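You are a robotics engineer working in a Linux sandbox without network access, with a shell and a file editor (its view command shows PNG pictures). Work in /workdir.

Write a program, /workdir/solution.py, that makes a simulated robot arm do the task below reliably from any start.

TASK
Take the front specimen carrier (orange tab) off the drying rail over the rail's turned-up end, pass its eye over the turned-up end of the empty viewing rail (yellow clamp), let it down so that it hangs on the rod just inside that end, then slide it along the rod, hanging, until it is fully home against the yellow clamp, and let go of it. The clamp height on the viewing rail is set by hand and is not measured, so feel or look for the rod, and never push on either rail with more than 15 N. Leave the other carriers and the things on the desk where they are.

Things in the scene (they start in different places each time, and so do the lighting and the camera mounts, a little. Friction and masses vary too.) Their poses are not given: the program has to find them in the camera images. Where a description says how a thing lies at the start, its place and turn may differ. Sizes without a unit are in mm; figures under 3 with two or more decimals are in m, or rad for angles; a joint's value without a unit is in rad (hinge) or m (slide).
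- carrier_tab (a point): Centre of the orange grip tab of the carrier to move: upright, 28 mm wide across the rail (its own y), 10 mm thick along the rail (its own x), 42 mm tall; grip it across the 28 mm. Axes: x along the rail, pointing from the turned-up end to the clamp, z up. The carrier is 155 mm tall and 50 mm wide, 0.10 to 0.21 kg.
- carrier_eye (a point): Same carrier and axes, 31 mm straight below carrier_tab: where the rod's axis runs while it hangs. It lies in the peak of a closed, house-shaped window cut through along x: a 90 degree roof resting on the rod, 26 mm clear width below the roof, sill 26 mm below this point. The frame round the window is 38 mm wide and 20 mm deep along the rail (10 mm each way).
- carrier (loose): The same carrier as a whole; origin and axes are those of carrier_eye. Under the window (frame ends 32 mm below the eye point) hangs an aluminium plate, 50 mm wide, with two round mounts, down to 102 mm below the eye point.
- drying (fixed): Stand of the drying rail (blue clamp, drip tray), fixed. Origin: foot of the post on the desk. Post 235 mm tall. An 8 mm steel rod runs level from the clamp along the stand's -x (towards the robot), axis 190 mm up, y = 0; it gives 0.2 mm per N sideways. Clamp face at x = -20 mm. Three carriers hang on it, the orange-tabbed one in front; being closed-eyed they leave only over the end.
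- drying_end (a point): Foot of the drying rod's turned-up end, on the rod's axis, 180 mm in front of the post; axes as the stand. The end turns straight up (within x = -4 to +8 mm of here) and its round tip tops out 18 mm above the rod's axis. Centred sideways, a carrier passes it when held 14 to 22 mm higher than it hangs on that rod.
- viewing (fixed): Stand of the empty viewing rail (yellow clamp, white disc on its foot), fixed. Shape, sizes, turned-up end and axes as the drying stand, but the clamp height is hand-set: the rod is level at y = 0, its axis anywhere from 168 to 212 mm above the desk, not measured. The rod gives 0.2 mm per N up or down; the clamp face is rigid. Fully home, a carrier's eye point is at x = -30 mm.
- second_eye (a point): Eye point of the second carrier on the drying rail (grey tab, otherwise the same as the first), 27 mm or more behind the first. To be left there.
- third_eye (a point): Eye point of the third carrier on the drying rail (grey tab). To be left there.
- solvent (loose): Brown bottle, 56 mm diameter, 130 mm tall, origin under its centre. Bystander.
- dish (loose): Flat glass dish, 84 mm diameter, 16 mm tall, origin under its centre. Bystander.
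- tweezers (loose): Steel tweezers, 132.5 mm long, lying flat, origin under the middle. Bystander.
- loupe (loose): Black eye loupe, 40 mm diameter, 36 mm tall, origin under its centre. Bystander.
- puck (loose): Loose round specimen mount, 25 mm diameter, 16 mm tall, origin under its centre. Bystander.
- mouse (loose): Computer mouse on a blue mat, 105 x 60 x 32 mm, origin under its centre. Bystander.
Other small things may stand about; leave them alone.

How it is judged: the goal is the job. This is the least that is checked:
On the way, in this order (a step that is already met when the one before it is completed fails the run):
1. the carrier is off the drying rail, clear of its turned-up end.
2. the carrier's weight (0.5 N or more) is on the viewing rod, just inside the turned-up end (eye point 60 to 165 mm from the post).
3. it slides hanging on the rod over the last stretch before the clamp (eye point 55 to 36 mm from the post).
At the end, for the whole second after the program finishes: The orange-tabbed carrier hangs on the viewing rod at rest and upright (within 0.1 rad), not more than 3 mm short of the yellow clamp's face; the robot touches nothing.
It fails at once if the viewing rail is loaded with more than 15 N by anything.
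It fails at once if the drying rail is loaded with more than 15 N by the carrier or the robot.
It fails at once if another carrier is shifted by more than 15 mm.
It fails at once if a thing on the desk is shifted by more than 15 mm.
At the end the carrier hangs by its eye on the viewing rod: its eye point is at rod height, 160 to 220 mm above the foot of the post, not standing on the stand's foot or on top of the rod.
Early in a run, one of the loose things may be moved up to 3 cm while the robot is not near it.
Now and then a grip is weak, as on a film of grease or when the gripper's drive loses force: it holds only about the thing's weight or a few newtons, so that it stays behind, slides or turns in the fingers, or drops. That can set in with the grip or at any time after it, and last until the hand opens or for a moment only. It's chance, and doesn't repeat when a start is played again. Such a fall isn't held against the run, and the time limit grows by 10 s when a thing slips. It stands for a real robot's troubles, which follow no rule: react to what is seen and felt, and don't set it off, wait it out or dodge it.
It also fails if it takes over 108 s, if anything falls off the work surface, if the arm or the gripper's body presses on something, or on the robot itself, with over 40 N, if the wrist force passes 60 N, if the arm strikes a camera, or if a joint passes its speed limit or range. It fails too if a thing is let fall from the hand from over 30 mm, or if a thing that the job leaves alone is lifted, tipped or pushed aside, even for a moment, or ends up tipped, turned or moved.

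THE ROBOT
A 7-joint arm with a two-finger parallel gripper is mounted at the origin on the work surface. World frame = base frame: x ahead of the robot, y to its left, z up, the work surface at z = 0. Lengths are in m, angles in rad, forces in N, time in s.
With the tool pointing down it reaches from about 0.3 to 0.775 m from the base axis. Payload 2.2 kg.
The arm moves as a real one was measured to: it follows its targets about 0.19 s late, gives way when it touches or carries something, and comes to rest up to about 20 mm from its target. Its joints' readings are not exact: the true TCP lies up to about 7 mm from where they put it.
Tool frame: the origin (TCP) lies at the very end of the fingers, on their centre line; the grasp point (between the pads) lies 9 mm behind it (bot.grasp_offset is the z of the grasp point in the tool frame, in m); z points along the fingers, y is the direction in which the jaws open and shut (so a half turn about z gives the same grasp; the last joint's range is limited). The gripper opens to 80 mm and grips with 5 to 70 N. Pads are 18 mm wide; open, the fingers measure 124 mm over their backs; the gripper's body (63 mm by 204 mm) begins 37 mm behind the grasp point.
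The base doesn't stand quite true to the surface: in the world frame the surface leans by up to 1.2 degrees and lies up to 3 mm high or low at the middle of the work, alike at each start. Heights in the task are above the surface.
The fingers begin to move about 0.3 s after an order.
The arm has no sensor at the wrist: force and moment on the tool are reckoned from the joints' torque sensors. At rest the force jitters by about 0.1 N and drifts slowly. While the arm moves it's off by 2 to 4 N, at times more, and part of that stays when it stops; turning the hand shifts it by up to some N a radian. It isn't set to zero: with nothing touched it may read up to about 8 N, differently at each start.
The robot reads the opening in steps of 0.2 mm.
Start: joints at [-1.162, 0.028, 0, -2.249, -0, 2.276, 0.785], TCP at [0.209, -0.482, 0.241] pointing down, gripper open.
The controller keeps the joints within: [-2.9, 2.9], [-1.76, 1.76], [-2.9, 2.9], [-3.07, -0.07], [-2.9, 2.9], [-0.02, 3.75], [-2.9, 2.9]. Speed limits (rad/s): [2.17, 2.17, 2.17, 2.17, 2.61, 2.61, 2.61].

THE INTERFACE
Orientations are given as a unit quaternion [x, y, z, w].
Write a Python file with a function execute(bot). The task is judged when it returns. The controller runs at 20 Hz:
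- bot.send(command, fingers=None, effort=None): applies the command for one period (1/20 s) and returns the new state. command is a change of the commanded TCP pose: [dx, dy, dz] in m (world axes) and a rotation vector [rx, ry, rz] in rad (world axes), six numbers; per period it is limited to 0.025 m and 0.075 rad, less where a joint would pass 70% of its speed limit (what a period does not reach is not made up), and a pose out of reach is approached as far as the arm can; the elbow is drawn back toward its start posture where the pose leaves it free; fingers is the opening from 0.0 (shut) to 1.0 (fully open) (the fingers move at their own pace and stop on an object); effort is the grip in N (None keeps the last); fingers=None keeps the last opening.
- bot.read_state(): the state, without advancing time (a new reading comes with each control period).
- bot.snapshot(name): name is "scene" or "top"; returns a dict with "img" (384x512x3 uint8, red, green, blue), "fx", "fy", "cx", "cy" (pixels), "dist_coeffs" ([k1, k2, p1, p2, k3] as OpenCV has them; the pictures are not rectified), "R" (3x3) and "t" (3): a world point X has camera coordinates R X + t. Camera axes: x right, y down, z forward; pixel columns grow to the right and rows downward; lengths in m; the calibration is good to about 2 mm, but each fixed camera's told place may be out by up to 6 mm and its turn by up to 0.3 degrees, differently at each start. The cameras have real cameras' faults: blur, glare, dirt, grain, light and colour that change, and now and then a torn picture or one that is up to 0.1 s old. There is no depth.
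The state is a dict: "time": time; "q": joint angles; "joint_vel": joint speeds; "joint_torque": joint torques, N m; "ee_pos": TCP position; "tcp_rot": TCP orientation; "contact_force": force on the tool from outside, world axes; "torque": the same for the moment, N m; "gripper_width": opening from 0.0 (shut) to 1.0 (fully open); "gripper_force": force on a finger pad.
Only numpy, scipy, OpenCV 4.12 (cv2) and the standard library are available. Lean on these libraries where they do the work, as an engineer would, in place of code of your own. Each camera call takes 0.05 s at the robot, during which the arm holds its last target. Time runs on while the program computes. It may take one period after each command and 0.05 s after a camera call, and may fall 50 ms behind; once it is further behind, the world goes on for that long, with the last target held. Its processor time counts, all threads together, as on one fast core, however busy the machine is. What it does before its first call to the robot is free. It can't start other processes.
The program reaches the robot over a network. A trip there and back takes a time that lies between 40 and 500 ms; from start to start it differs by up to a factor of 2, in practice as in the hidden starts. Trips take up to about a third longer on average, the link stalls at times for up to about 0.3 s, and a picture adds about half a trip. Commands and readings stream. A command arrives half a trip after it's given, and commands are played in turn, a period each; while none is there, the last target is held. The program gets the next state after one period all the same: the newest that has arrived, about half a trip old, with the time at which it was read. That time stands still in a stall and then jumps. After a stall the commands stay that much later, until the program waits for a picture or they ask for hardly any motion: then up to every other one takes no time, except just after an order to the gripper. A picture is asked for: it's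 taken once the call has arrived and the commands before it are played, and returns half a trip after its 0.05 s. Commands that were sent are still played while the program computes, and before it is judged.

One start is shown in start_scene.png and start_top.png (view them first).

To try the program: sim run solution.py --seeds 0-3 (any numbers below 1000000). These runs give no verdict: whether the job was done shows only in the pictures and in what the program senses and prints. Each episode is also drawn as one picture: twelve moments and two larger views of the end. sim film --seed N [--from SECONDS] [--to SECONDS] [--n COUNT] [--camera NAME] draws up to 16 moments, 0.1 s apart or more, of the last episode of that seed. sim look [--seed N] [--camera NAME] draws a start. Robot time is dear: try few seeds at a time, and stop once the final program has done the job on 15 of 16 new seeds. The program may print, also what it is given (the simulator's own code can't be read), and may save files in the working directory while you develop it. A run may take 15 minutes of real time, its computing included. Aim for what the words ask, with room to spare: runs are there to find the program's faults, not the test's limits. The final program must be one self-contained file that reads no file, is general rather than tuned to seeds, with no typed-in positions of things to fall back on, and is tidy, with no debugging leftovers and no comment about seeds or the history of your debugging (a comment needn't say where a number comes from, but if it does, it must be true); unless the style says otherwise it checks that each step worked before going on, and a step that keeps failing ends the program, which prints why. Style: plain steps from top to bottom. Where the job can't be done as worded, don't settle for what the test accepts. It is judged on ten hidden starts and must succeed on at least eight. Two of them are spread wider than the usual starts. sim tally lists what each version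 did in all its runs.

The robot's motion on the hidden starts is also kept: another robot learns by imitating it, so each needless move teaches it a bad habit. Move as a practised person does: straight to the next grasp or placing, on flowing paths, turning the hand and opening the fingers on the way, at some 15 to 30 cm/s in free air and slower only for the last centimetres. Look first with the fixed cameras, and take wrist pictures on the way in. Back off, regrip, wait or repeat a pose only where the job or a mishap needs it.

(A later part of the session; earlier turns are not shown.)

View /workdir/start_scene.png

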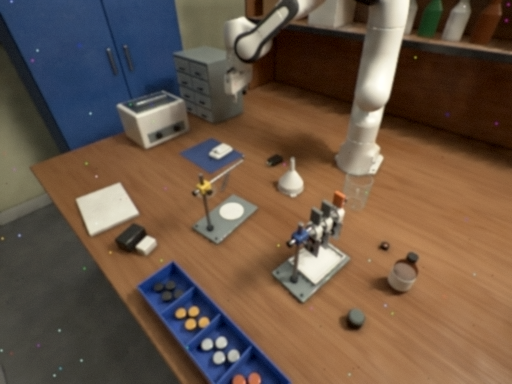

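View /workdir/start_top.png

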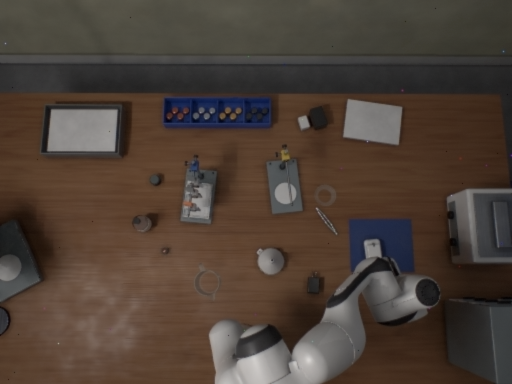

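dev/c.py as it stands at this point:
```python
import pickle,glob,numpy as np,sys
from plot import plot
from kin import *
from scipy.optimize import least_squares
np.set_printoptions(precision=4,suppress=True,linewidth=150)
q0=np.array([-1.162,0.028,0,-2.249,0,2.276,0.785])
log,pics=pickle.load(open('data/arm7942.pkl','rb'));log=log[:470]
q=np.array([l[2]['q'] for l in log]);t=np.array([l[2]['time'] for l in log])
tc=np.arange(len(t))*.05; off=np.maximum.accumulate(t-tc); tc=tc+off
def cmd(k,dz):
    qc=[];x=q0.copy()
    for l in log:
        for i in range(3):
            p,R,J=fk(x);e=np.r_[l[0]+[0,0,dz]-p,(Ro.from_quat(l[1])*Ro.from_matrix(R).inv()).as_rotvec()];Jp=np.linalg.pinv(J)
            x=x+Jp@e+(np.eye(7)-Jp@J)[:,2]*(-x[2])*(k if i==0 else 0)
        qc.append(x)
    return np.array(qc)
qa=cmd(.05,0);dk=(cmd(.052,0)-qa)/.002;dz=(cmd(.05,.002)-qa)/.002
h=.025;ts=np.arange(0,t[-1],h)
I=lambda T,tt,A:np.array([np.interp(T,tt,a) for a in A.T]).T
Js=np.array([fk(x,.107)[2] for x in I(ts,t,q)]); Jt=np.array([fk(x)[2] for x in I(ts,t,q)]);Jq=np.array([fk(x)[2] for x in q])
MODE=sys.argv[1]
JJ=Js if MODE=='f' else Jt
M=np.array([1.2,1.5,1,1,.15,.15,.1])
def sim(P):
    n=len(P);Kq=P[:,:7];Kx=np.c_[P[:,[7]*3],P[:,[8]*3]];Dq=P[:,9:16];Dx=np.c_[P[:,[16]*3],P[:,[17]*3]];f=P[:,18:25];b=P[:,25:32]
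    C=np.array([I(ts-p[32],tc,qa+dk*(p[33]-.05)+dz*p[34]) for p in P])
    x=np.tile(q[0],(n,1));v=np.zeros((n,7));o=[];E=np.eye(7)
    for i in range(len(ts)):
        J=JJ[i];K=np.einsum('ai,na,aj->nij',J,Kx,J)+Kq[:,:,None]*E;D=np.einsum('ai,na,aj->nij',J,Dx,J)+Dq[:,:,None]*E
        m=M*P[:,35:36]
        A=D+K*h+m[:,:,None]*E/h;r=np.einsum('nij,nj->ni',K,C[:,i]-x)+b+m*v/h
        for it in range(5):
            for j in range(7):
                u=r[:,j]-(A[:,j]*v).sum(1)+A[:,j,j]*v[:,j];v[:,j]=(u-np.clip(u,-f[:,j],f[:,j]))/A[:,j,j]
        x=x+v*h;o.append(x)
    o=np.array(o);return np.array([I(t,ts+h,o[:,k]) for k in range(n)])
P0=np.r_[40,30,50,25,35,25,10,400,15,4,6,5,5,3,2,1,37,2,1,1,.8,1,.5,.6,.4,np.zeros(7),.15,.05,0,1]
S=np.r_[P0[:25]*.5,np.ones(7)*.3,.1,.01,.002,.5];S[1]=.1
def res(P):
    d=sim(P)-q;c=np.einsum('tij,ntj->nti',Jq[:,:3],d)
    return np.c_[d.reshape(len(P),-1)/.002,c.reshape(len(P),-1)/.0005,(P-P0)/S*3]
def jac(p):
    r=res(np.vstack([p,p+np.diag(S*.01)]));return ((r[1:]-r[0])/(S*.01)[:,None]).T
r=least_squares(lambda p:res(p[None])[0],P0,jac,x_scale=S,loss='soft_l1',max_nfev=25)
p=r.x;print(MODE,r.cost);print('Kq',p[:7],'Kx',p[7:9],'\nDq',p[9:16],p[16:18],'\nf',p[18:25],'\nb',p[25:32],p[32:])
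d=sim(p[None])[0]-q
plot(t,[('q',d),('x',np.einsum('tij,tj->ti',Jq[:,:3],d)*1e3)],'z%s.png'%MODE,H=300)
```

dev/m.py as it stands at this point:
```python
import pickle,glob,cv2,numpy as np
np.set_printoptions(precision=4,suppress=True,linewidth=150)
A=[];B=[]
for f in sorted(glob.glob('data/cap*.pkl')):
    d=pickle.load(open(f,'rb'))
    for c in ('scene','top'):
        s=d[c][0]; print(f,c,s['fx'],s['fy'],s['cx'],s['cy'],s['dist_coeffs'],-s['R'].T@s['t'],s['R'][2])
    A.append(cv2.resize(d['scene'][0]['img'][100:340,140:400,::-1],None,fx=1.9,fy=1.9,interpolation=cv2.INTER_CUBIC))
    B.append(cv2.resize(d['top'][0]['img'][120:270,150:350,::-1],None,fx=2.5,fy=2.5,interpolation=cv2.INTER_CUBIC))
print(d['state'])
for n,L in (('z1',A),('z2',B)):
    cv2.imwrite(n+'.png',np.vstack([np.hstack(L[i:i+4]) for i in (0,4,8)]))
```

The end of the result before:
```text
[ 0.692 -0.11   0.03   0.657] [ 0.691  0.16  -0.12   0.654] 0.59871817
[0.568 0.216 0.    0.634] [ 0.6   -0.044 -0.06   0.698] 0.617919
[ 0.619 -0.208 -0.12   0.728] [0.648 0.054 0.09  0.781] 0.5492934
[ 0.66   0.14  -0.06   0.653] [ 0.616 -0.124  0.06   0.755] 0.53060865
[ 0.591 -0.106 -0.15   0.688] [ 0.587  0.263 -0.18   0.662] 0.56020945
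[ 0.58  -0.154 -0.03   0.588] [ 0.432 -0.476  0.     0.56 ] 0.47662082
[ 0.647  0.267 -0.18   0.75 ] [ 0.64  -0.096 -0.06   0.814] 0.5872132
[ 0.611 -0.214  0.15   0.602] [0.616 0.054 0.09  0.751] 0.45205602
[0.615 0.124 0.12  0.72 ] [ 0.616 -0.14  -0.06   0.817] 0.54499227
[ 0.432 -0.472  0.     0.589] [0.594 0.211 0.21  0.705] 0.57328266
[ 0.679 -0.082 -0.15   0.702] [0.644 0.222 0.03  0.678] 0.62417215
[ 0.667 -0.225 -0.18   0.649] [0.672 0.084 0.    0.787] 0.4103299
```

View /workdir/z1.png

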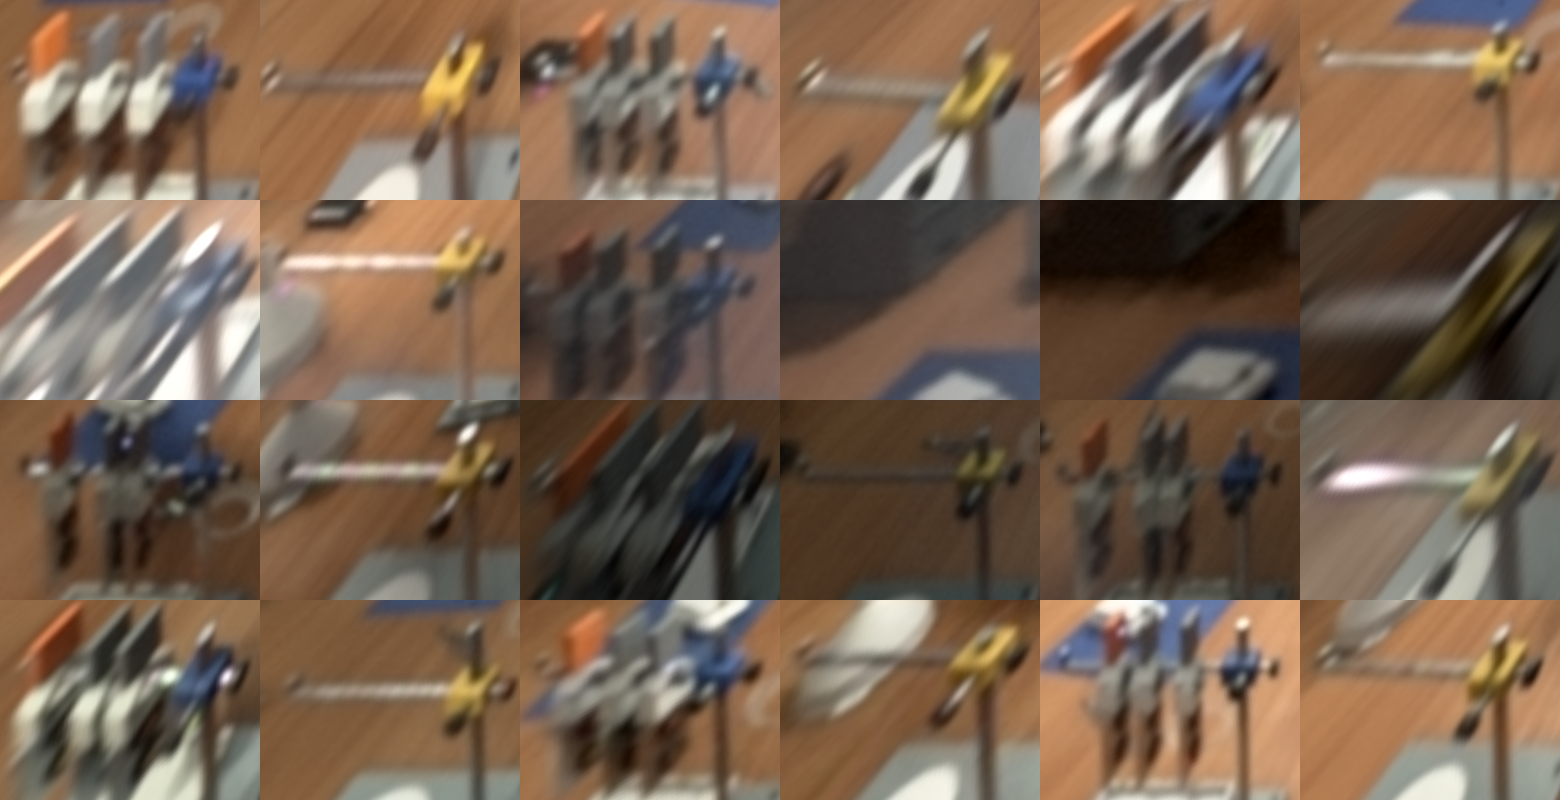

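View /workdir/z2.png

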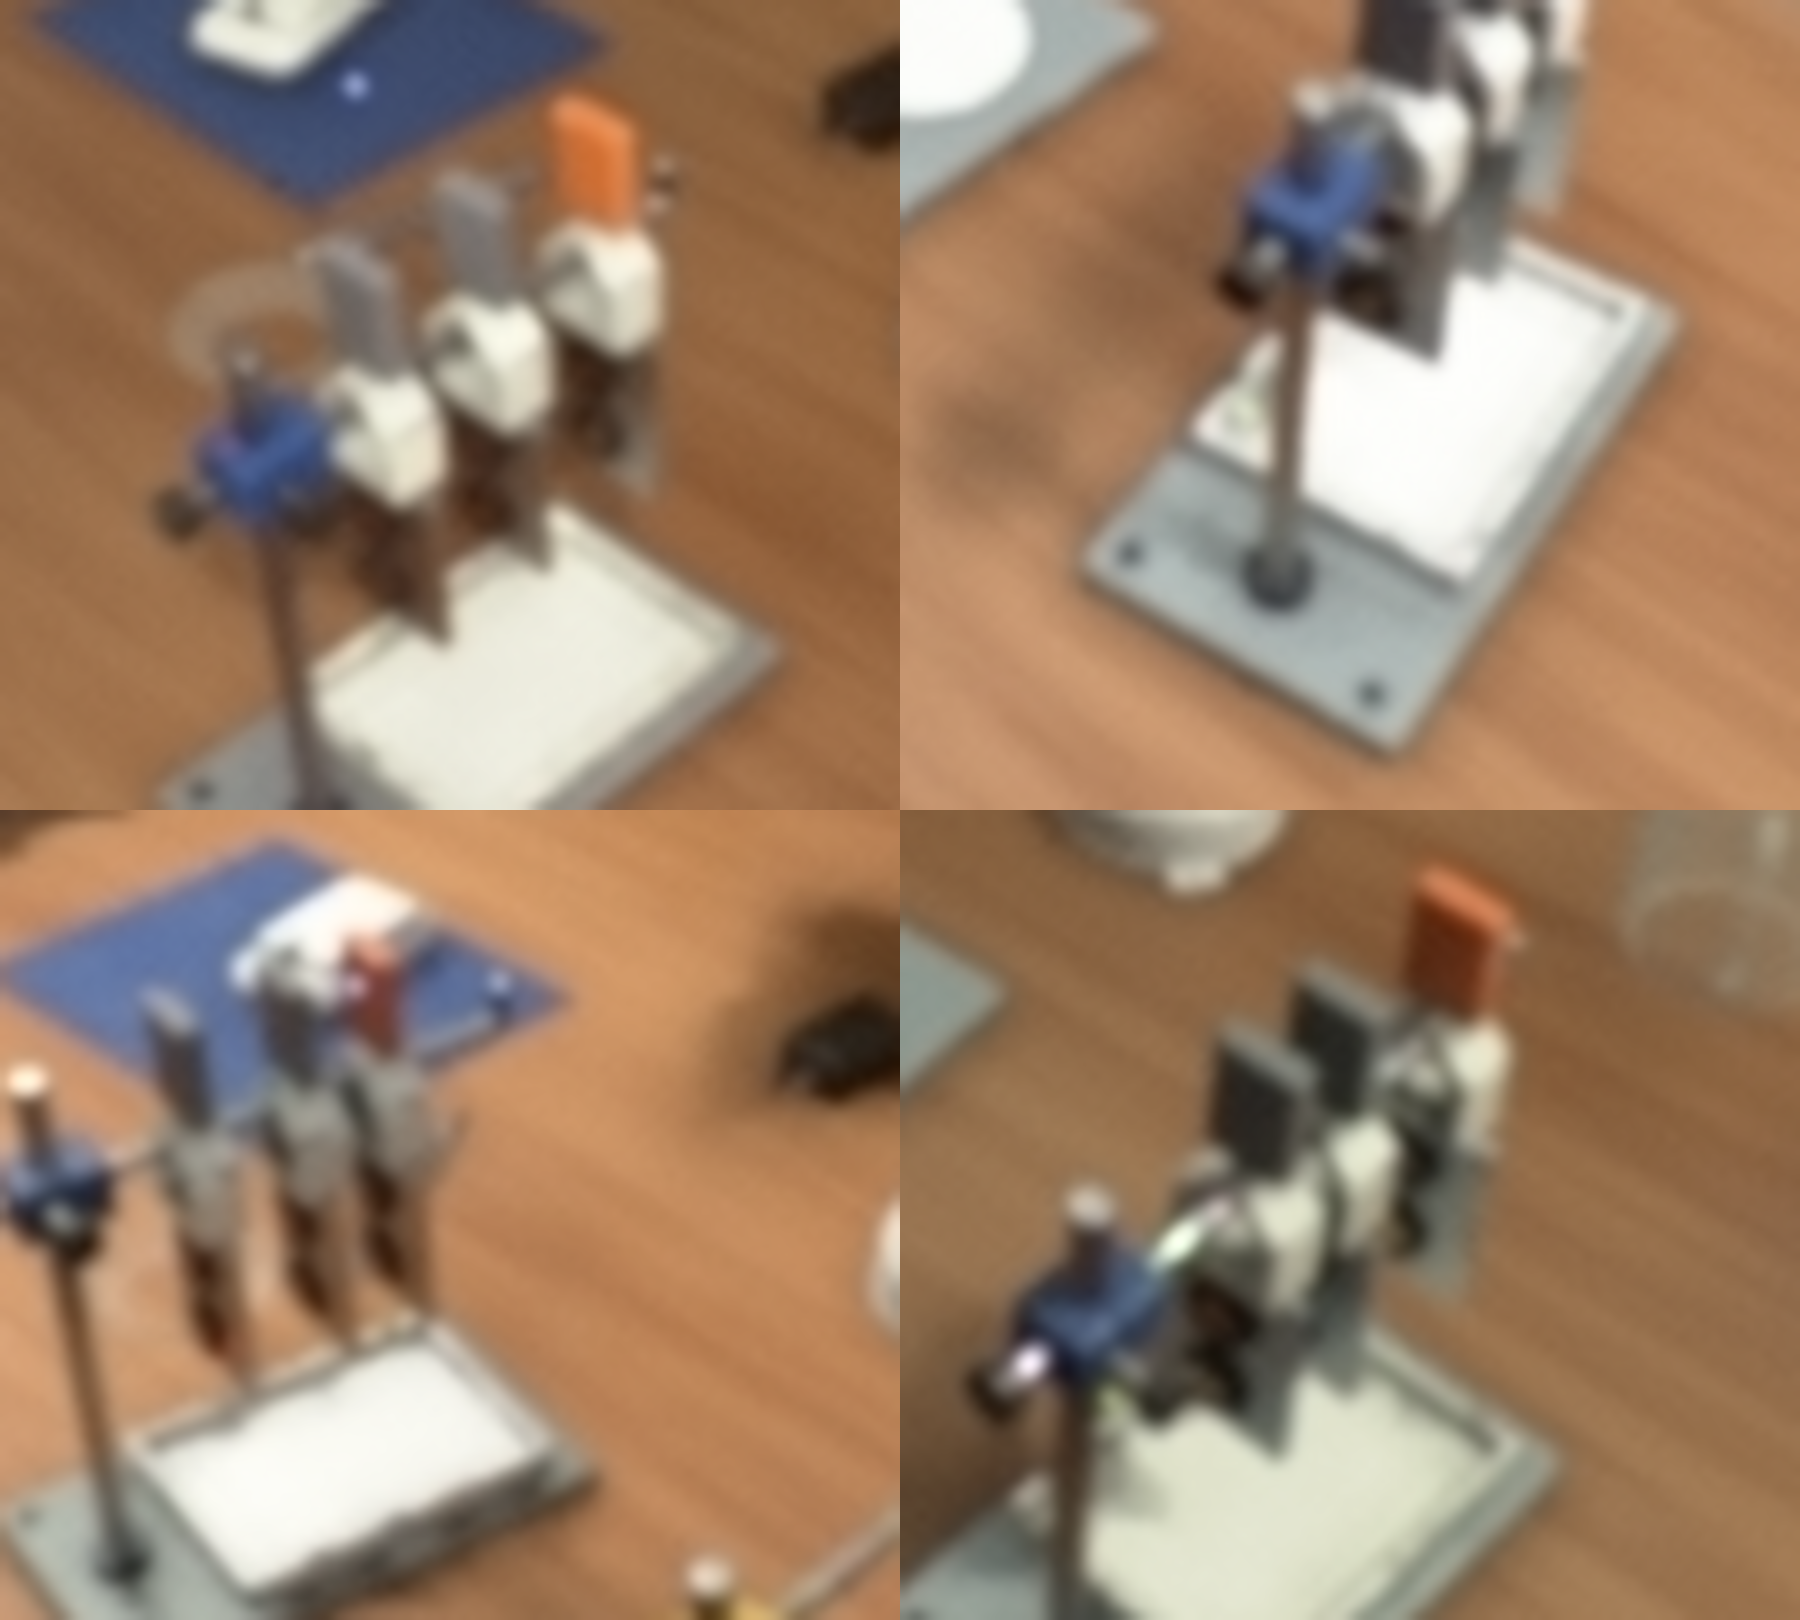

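```bash
cd /workdir; cat > dev/vis.py <<'E'
import cv2
import numpy as np
from scipy.spatial.transform import Rotation

MM = 1e-3


def pose(xyz=(0, 0, 0), rotvec=(0, 0, 0)):
    T = np.eye(4)
    T[:3, :3] = cv2.Rodrigues(np.array(rotvec, float))[0]
    T[:3, 3] = xyz
    return T


def apply(T, points):
    return np.asarray(points) @ T[:3, :3].T + T[:3, 3]


class View:
    """The median of some pictures from one camera, with its calibration."""

    def __init__(self, shots):
        s = shots[0]
        self.f, self.c = np.array([s["fx"], s["fy"]]), np.array([s["cx"], s["cy"]])
        self.T = np.eye(4)
        self.T[:3, :3], self.T[:3, 3] = s["R"], s["t"]
        imgs = np.float32([shot["img"] for shot in shots])
        self.img = imgs.mean(0) if len(imgs) < 3 else (imgs.sum(0) - imgs.max(0) - imgs.min(0)) / (len(imgs) - 2)
        if np.any(s["dist_coeffs"]):
            K = np.array([[s["fx"], 0, s["cx"]], [0, s["fy"], s["cy"]], [0, 0, 1]])
            self.img = cv2.undistort(self.img, K, np.array(s["dist_coeffs"]))

    def pixels(self, cam_points):
        return cam_points[..., :2] / cam_points[..., 2:] * self.f + self.c

    def colours(self, points):
        """Colours seen at a grid of world points."""
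        uv = self.pixels(apply(self.T, points)).astype(np.float32)
        return cv2.remap(self.img, uv, None, cv2.INTER_LINEAR, borderMode=cv2.BORDER_REPLICATE)


def prism(material, layer, outline, axis, lo, hi, rounded=False):
    """A convex solid (mm): an anticlockwise outline drawn out along an axis.
    Solids of a higher layer hide those of a lower one."""
    n = len(outline)
    v = np.array([(h, a, b) for h in (lo, hi) for a, b in outline], float)
    faces = [(f"{material}/{axis}-", np.arange(n)[::-1]), (f"{material}/{axis}+", np.arange(n) + n)]
    for i in range(n):
        j = (i + 1) % n
        faces.append((f"{material}/{axis}{'r' if rounded else i}", np.array([i, j, j + n, i + n])))
    return layer, np.roll(v, axis, 1) * MM, faces


def box(material, layer, x, y, z):
    return prism(material, layer, [(x[0], y[0]), (x[1], y[0]), (x[1], y[1]), (x[0], y[1])], 2, *z)


def cylinder(material, layer, centre, r, axis, lo, hi):
    n = 8 if r < 10 else 20
    a = (np.arange(n) + 0.5) * 2 * np.pi / n
    r = r * n / np.pi * np.tan(np.pi / n) / 2 + r / 2 * 1.0
    return prism(material, layer, np.c_[np.cos(a), np.sin(a)] * r + centre, axis, lo, hi, True)


FINE = 3
BLUR = {}


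class Overlay:
    """Compares rigid bodies, drawn face by face, with a patch of a picture.

    The faces' colours are fitted too and slow changes of light are filtered
    out, so only the outlines count.  Material "ignore" marks what is not modelled.
    """

    def __init__(self, view, bodies, poses, backdrop=None, margin=9):
        self.view = view
        order, uv = [], []
        for b, (solids, T) in enumerate(zip(bodies, poses)):
            for layer, v, faces in solids:
                p = apply(view.T @ T, v)
                if not faces[0][0].startswith("ignore"):
                    uv.append(view.pixels(p))
                for name, i in faces:
                    a, c = p[i[1]] - p[i[0]], p[i[2]] - p[i[1]]
                    if np.linalg.det([a, c, p[i[0]]]) < 0:
                        order.append((layer, -np.linalg.norm(p.mean(0)), b, name, v[i]))
        order.sort(key=lambda o: o[:2])
        names = ["back/"] + sorted({o[3] for o in order})
        self.label = np.array([0] + [names.index(o[3]) for o in order])
        self.body = np.array([0] + [o[2] for o in order])
        self.corners = np.vstack([o[4] for o in order])
        self.first = np.cumsum([0] + [len(o[4]) for o in order])
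        self.corner_body = np.repeat(self.body[1:], np.diff(self.first))
        material = np.array([n.split("/")[0] for n in names])
        self.ignored = material == "ignore"
        same = (material[:, None] == material).astype(float)
        self.alike = 0.3 * (np.eye(len(names)) - same / same.sum(1)) + 0.003 * np.eye(len(names))
        uv = np.vstack(uv)
        self.lo = np.maximum(uv.min(0).astype(int) - margin, 0)
        hi = np.minimum(uv.max(0).astype(int) + margin, view.img.shape[1::-1])
        window = np.s_[self.lo[1]:hi[1], self.lo[0]:hi[0]]
        self.patch = view.img[window]
        self.backdrop = None if backdrop is None else backdrop.img[window]
        self.h, self.w = self.patch.shape[:2]
        self.weight = np.ones(self.h * self.w, np.float32)
        self.names = names

    def draw(self, poses):
        T = np.array([self.view.T @ P for P in poses])[self.corner_body]
        p = np.einsum("nij,nj->ni", T[:, :3, :3], self.corners) + T[:, :3, 3]
        uv = np.round(((self.view.pixels(p) - self.lo + 0.5) * FINE - 0.5) * 16).astype(np.int32)
        face = np.zeros((self.h * FINE, self.w * FINE), np.uint16)
        for k in range(len(self.first) - 1):
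            cv2.fillConvexPoly(face, uv[self.first[k]:self.first[k + 1]], k + 1, cv2.LINE_8, 4)
        return face, p

    def compare(self, poses, twists, blur):
        """Normal equations (H, g) and misfit; twists[k, b] is d pose(b) / d parameter k, in the world."""
        h, w, n = self.h, self.w, len(self.ignored)
        face, p = self.draw(poses)
        pixel = (np.arange(h * FINE) // FINE * w)[:, None] + np.arange(w * FINE) // FINE
        cover = np.bincount((pixel * n + self.label[face]).ravel(), minlength=h * w * n)
        cover = cover.astype(np.float32).reshape(h, w, n) / FINE ** 2

        def smooth(a, s):
            return cv2.GaussianBlur(a, (0, 0), s, borderType=cv2.BORDER_REPLICATE) if s else a

        def band(a):
            a = a - cv2.blur(a, (9, 9), borderType=cv2.BORDER_REPLICATE)
            return a.reshape(h * w, -1)

        cover = cv2.GaussianBlur(cover, (7, 7), blur, borderType=cv2.BORDER_REPLICATE)
        target = self.patch
        behind = np.zeros_like(target)
        if self.backdrop is not None:
            free = cover[..., :1] > 0.99
            behind = self.backdrop * ((target * free).sum((0, 1)) / (self.backdrop * free).sum((0, 1)))
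            target = target - behind * cover[..., :1]
        near = smooth(cv2.morphologyEx(cover[..., 0].copy(), cv2.MORPH_ERODE, np.ones((5, 5))), 1) < 0.9
        use = np.flatnonzero(near & (smooth(cover[..., self.ignored].sum(2), 1) < 0.1))
        A, y, wt = band(cover)[use], band(target)[use], self.weight[use, None]
        for _ in range(2):
            inverse = np.linalg.inv((A * wt).T @ A + self.alike).astype(np.float32)
            colour = inverse @ ((A * wt).T @ y)
            r = y - A @ colour
            white = np.linalg.cholesky(np.linalg.inv((r * wt).T @ r / wt.sum() + 0.5 * np.eye(3))).astype(np.float32)
            wt = 1 / (1 + ((r @ white) ** 2).sum(1, keepdims=True) / 6)
        self.weight[use] = wt[:, 0]
        self.last = use, r, cover @ colour + behind * cover[..., :1], white, wt, y, colour
        misfit = (wt * r ** 2).sum() / (wt * y ** 2).sum()
        if twists is None:
            return misfit

        # A border between two faces moves with the nearer face.
        depth = np.r_[1, np.add.reduceat(p[:, 2], self.first[:-1]) / np.diff(self.first)]
        a, b, c = (p[self.first[:-1] + i] for i in range(3))
        normal = np.vstack([[0, 0, 1], np.cross(b - a, c - b)])
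        reach = np.r_[1, (normal[1:] * a).sum(1)]
        span = [np.r_[1, f.reduceat(p[:, 2], self.first[:-1])] for f in (np.minimum, np.maximum)]
        live = np.flatnonzero(np.abs(twists).sum((1, 2, 3)))
        move = (self.view.T @ twists[live] @ np.linalg.inv(self.view.T))[:, :, :3]
        slope = np.zeros((h * w, len(live), 3), np.float32)
        for axis, (dv, du) in enumerate([(0, 1), (1, 0)]):
            v, u = np.nonzero(face[:h * FINE - dv, :w * FINE - du] != face[dv:, du:])
            one, two = face[v, u], face[v + dv, u + du]
            front = np.maximum(one, two)
            ray = np.c_[((np.c_[u, v] + 0.5) / FINE - 0.5 + self.lo - self.view.c) / self.view.f, np.ones(len(u))]
            z = np.clip(reach[front] / (normal[front] * ray).sum(1), span[0][front], span[1][front])
            d = np.einsum("knij,nj->nki", move[:, self.body[front]], np.c_[ray * z[:, None], np.ones(len(u))])
            shift = (d[..., axis] - d[..., 2] * ray[:, axis, None]) * (self.view.f[axis] / z[:, None])
            step = colour[self.label[one]] - colour[self.label[two]]
            step += behind.reshape(-1, 3)[pixel[v, u]] * ((one == 0) * 1.0 - (two == 0))[:, None]
            change = np.float32(shift[:, :, None] * (step @ white)[:, None] / (2 * FINE))
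            np.add.at(slope, pixel[v, u], change)
            np.add.at(slope, pixel[v + dv, u + du], change)
        G = band(cv2.GaussianBlur(slope.reshape(h, w, -1), (7, 7), blur))[use]
        G = ((G - A @ (inverse @ ((A * wt).T @ G))) * np.sqrt(wt)).reshape(len(use), -1, 3)
        G = G.transpose(1, 0, 2).reshape(len(live), -1) / SLACK
        H, g = np.zeros((len(twists),) * 2), np.zeros(len(twists))
        H[np.ix_(live, live)] = G @ G.T
        g[live] = G @ (r @ white * np.sqrt(wt)).ravel() / SLACK
        return H, g, misfit

SLACK = 4.0


def fit(overlays, place, x, mean, spread, rounds, blur=0.9):
    """Gauss-Newton fit of parameters x with a Gaussian prior; place(x) gives each overlay's poses."""
    x, prior = np.array(x, float), np.diag(np.array(spread, float) ** -2.0)
    for _ in range(rounds):
        poses, nudged = place(x), [place(x + 1e-6 * e) for e in np.eye(len(x))]
        H, g, misfits = prior.copy(), prior @ (mean - x), []
        for i, overlay in enumerate(overlays):
            twists = (np.array([n[i] for n in nudged]) - poses[i]) / 1e-6 @ np.linalg.inv(poses[i])
            Hi, gi, misfit = overlay.compare(poses[i], twists, blur[i] if np.ndim(blur) else blur)
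            H, g = H + Hi, g + gi
            misfits.append(misfit)
        step = np.linalg.solve(H, g)
        x += step * 1.3
        if step @ H @ step < 0.1:
            break
    return x, np.linalg.inv(H), misfits
E
cat > dev/stand.py <<'E'
import pickle,glob,time,sys,json,os
from vis import *
np.set_printoptions(precision=2,suppress=True,linewidth=200)
G=dict(fx0=-170,fx1=30,fy=60,fz=8,sx=18,sy=45,sr=4.5,cr=12,cz=20,pr=6,dx=-102,dr=42,dz=9,tx0=-157,tx1=-25,ty=47,tz=16,rim=4,
 kx=15,ky=13,kz=12,bx0=32,bx1=40,br=8,nx=0,ny0=30,ny1=38,fs=-5,ft=10,fw=8,px=2,m1=-50,m2=-82,mr=11,mx=9,tabz=52,top=235)
if os.path.exists('dev/G.json'): G.update(json.load(open('dev/G.json')))
def stand(g,h,dry):
    L=[box('foot',0,(g['fx0'],g['fx1']),(-g['fy'],g['fy']),(0,g['fz'])),
       *[cylinder('screw',1,(g['sx'],s*g['sy']),g['sr'],2,g['fz'],g['fz']+2) for s in(-1,1)],
       cylinder('collar',2,(0,0),g['cr'],2,g['fz'],g['cz']),cylinder('post',3,(0,0),g['pr'],2,g['cz'],h-5),
       cylinder('post',6,(0,0),g['pr'],2,h+17,g['top'])]
    if dry: L+=[box('tray',1,(g['tx0'],g['tx1']),(-g['ty'],g['ty']),(g['fz'],g['tz'])),
       box('well',1.4,(g['tx0']+g['rim'],g['tx1']-g['rim']),(-g['ty']+g['rim'],g['ty']-g['rim']),(g['tz']-.1,g['tz'])),
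       ]
    else: L+=[cylinder('disc',1,(g['dx'],0),g['dr'],2,g['dz']-.1,g['dz'])]
    return L
def rail(g,start):
    return [box('clamp',4,(-20,g['kx']),(-g['ky'],g['ky']),(-g['kz'],g['kz'])),cylinder('post',5,(0,0),g['pr'],2,g['kz'],21),
      cylinder('bolt',4,(0,0),3,0,g['kx'],g['bx0']),cylinder('knob',4,(0,0),g['br'],0,g['bx0'],g['bx1']),
      cylinder('bolt',4,(0,g['nx']),3,1,g['ky'],g['ny0']),cylinder('knob',4,(0,g['nx']),g['br'],1,g['ny0'],g['ny1']),
      cylinder('rod',4,(0,0),4,0,-178,start),cylinder('tip',4.5 if start==-20 else 4,(-179,0),4,2,0,17)]
def carrier(g):
    return [box('tab',6,(-5,5),(-14,14),(g['ft'],g['tabz'])),
      prism('frame',4,[(-19,-32),(19,-32),(19,g['fs']),(g['fw'],g['ft']),(-g['fw'],g['ft']),(-19,g['fs'])],0,-10,10),
      prism('window',4,[(-13,-26),(13,-26),(13,-7.3),(0,5.7),(-13,-7.3)],0,9.9,10),
      box('plate',3,(-g['px'],g['px']),(-25,25),(-102,-32)),
      *[cylinder('mount',3.5,(0,g[k]),g['mr'],0,g['px'],g['mx']) for k in('m1','m2')]]
def others(s):
    return [box('ignore',6,(s+22,-30),(-14,14),(10,52)),box('ignore',4,(s+17,-25),(-19,19),(-32,5)),box('ignore',3.6,(s+25,-25),(-25,25),(-102,-32))]
def load(pat='data/cap*.pkl'):
    return [[View(d[c]) for c in('scene','top')] for d in (pickle.load(open(f,'rb')) for f in sorted(glob.glob(pat)))]
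def coarse(V):
    g=.004
    X,Y=np.meshgrid(np.arange(.25,.9,g),np.arange(-.55,.55,g),indexing='ij');P=np.dstack([X,Y,0*X+.008]);M=[]
    for s in V:
        w=s.colours(P);ch=(w[...,0]-w[...,2])/(w.sum(2)+20);M.append(np.clip(abs(ch/np.median(ch)),0,1))
    m=np.maximum(*M).astype(np.float32)
    u,v=np.meshgrid(*[np.arange(-34,35)*g]*2,indexing='ij');A=np.arange(-.6,.61,.03);S=[]
    for a in A:
        d=np.maximum(abs(u*np.cos(a)+v*np.sin(a))-.1,abs(-u*np.sin(a)+v*np.cos(a))-.06)
        k=np.clip(d/g,-1,1)*(abs(d)<.016);k=np.where(k>0,k/k[k>0].sum(),-k/k[k<0].sum())
        S.append(cv2.filter2D(m,-1,k,borderType=cv2.BORDER_CONSTANT))
    S=np.array(S);o=[]
    for n in range(3):
        a,i,j=np.unravel_index(S.argmax(),S.shape);o.append([X[i,j]+.07*np.cos(A[a]),Y[i,j]+.07*np.sin(A[a]),A[a],S.max()])
        S[:,np.hypot(X-X[i,j],Y-Y[i,j])<.11]=-1
    hs=np.arange(.16,.22,.002)
    def yel(p):
        P=np.array([[[p[0]+a,p[1]+b,z+c] for a in(-.012,0,.008) for b in(-.008,.008) for c in(-.006,.006)] for z in hs]);w=[s.colours(P) for s in V]
        return sum(((x[...,1]-x[...,2])/(x.sum(2)+20)) for x in w).mean(1)
    d,v=sorted(o[:2],key=lambda p:yel(p).mean());h=hs[yel(v).argmax()]
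    ss=np.arange(-.17,-.06,.002);P=apply(pose([d[0],d[1],0],[0,0,d[2]]),[[[s,b,z] for b in(-.008,0,.008) for z in(.215,.228,.238)] for s in ss])
    w=[s.colours(P) for s in V];s=ss[sum(((x[...,0]-x[...,1])/(x.sum(2)+20)) for x in w).mean(1).argmax()]
    return np.r_[d[:3],v[:3],h,s],[p[3] for p in o]
def place(x):
    desk=pose([.55,0,x[8]],[x[9],x[10],0])@pose([-.55,0,0])
    top=pose([.55,0,.1])@pose(x[11:14],x[14:17])@pose([-.55,0,-.1])
    D=desk@pose([x[0],x[1],0],[0,0,x[2]]);W=desk@pose([x[3],x[4],0],[0,0,x[5]])
    a=np.array([D,D@pose([0,0,.19]),D@pose([x[7],0,.19])]);b=np.array([W,W@pose([0,0,x[6]])])
    return [a,b,top@a,top@b]
def overlays(V,x,g,x0=None):
    x0=x if x0 is None else x0
    P=place(x0);a=[stand(g,190,1),rail(g,x0[7]*1e3-10)+others(x0[7]*1e3),carrier(g)];b=[stand(g,x0[6]*1e3,0),rail(g,-20)]
    return [Overlay(V[i//2],(a,b)[i%2],P[i]) for i in range(4)]
SP=np.r_[[1]*8,.005,.015,.015,.006,.006,.006,.005,.005,.005]
def show(O,z=3):
    out=[]
    for o in O:
        use,r,m,*_=o.last;R=np.zeros((o.h*o.w,3));R[use]=r*3
        m=m+(o.patch-m).mean((0,1))
        im=np.hstack([o.patch,m,128+R.reshape(o.h,o.w,3)]);im=cv2.resize(im,None,fx=z,fy=z,interpolation=cv2.INTER_CUBIC)
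        out.append(im)
    return out
def tile(ims,n,name):
    h=max(i.shape[0] for i in ims);w=max(i.shape[1] for i in ims);T=np.zeros((h*((len(ims)+n-1)//n),w*n,3))
    for k,i in enumerate(ims): T[k//n*h:k//n*h+i.shape[0],k%n*w:k%n*w+i.shape[1]]=i
    cv2.imwrite(name,T[...,::-1].clip(0,255).astype(np.uint8))
def solve(V,g=G):
    c,sc=coarse(V);x=np.r_[c,np.zeros(9)];m=x.copy()
    x,C,mis=fit(overlays(V,x,g),place,x,m,SP,5,1.5)
    O=overlays(V,x,g);x,C,mis=fit(O,place,x,m,SP,10)
    return x,C,mis,O,m,sc
if __name__=='__main__':
    ims=[];X=[]
    for V in load():
        t=time.process_time();x,C,mis,O,m,sc=solve(V)
        print((x*1e3).round(1),np.array(mis),np.array(sc),round(time.process_time()-t,1));ims+=show(O);X.append(x)
    print(np.sqrt(np.diag(C))*1e3);print(np.mean(X,0)*1e3,np.std(X,0)*1e3,sep='\n')
    tile([i for k,i in enumerate(ims[:20]) if k%4<2],2,'z1.png');tile([i for k,i in enumerate(ims[:24]) if k%4>1],2,'z2.png')
E
export OMP_NUM_THREADS=1 OPENBLAS_NUM_THREADS=1; python3 dev/stand.py
```

View /workdir/z1.png

```text
[ 697.8  -99.    20.5  696.6  164.3 -140.1  195.4 -143.7   11.   -19.4   18.5  -12.9  -12.6   16.1   -2.5   -4.7    0.5] [0.17 0.12 0.25 0.24] [0.66 0.65 0.3 ] 0.7
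[ 581.9  217.6  -50.8  609.3  -39.1  -74.3  203.7 -142.6    6.1  -21.9   17.9  -12.9   -7.4    6.8    1.2   -5.1    5.1] [0.3  0.13 0.24 0.23] [0.68 0.6  0.32] 0.7
[ 624.  -204.  -121.7  655.7   53.8   77.2  193.2 -137.9    3.4  -22.9   24.   -12.7   -0.9   19.3   -0.3    0.8   -3.6] [0.39 0.18 0.3  0.2 ] [0.75 0.7  0.26] 0.5
[ 670.2  140.9  -57.2  633.3 -121.1   39.4  164.5 -144.5    9.7  -20.9   16.8  -22.6   -0.5    3.3    9.7   -0.5    2.7] [0.19 0.12 0.26 0.21] [0.72 0.64 0.26] 0.6
[ 593.8 -101.6 -137.9  587.8  262.7 -156.4  175.7 -126.7    1.8  -18.2   20.    -7.1   -1.5   13.7    1.8  -10.4   -1.8] [0.23 0.15 0.34 0.15] [0.68 0.65 0.34] 0.5
[ 581.9 -141.3  -70.4  579.1  190.   136.3  183.7 -127.7   -3.7  -15.3   22.2  -10.7  -14.3   16.4   -9.4   -7.4   -0.8] [0.2  0.15 0.3  0.23] [0.57 0.46 0.3 ] 0.5
[ 651.3  265.3 -182.3  642.4  -96.2  -75.2  188.2 -122.6    0.5  -16.9   17.8   -5.3    0.6   10.8    3.3   -6.     8.2] [0.27 0.16 0.2  0.22] [0.72 0.63 0.24] 0.8
[ 612.6 -210.2  135.1  623.4   56.1   82.   207.1 -133.8    3.6  -17.8   19.2   -9.    -2.7   13.2   -5.6   -5.5   -0.2] [0.33 0.17 0.28 0.17] [0.73 0.57 0.28] 0.4
[ 617.7  128.3  124.4  620.2 -136.6  -56.7  196.7 -125.5    8.1  -26.1   20.3   -1.8   -4.3   12.6    8.    -4.9    4.2] [0.18 0.16 0.28 0.22] [0.8  0.72 0.24] 0.7
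[ 606.4 -118.1    7.3  599.8  212.4  192.8  180.7 -136.2    2.9  -19.    15.7   -6.9   -5.1    7.3   -7.2   -6.     0.4] [0.27 0.15 0.23 0.14] [0.55 0.48 0.27] 0.5
[ 681.1  -84.2 -179.7  647.7  219.5   27.2  193.4 -144.2   -1.2  -19.1   18.1   -4.7   -2.3   13.8   -0.1   -1.5    3.1] [0.34 0.2  0.28 0.21] [0.71 0.67 0.27] 0.5
[ 669.5 -221.8 -179.7  674.7   85.8   14.2  194.3 -126.3    7.9  -21.4   23.9   -2.8   -0.5   11.     1.7   -6.2    0.3] [0.25 0.15 0.23 0.18] [0.77 0.65 0.25] 0.6
[0.61 0.91 3.03 0.54 0.49 1.76 0.6  0.58 0.88 1.55 1.41 1.01 0.64 2.2  2.21 2.79 1.66]
[ 632.36  -35.67  -57.69  630.83   70.97    5.53  189.73 -134.3     4.16  -19.91   19.52   -9.13   -4.3    12.03    0.03   -4.81    1.49]
[ 38.47 167.06 106.74  33.43 136.15 103.7   11.47   7.93   4.3    2.79   2.55   5.5    4.64   4.34   5.45   2.96   3.14]
```

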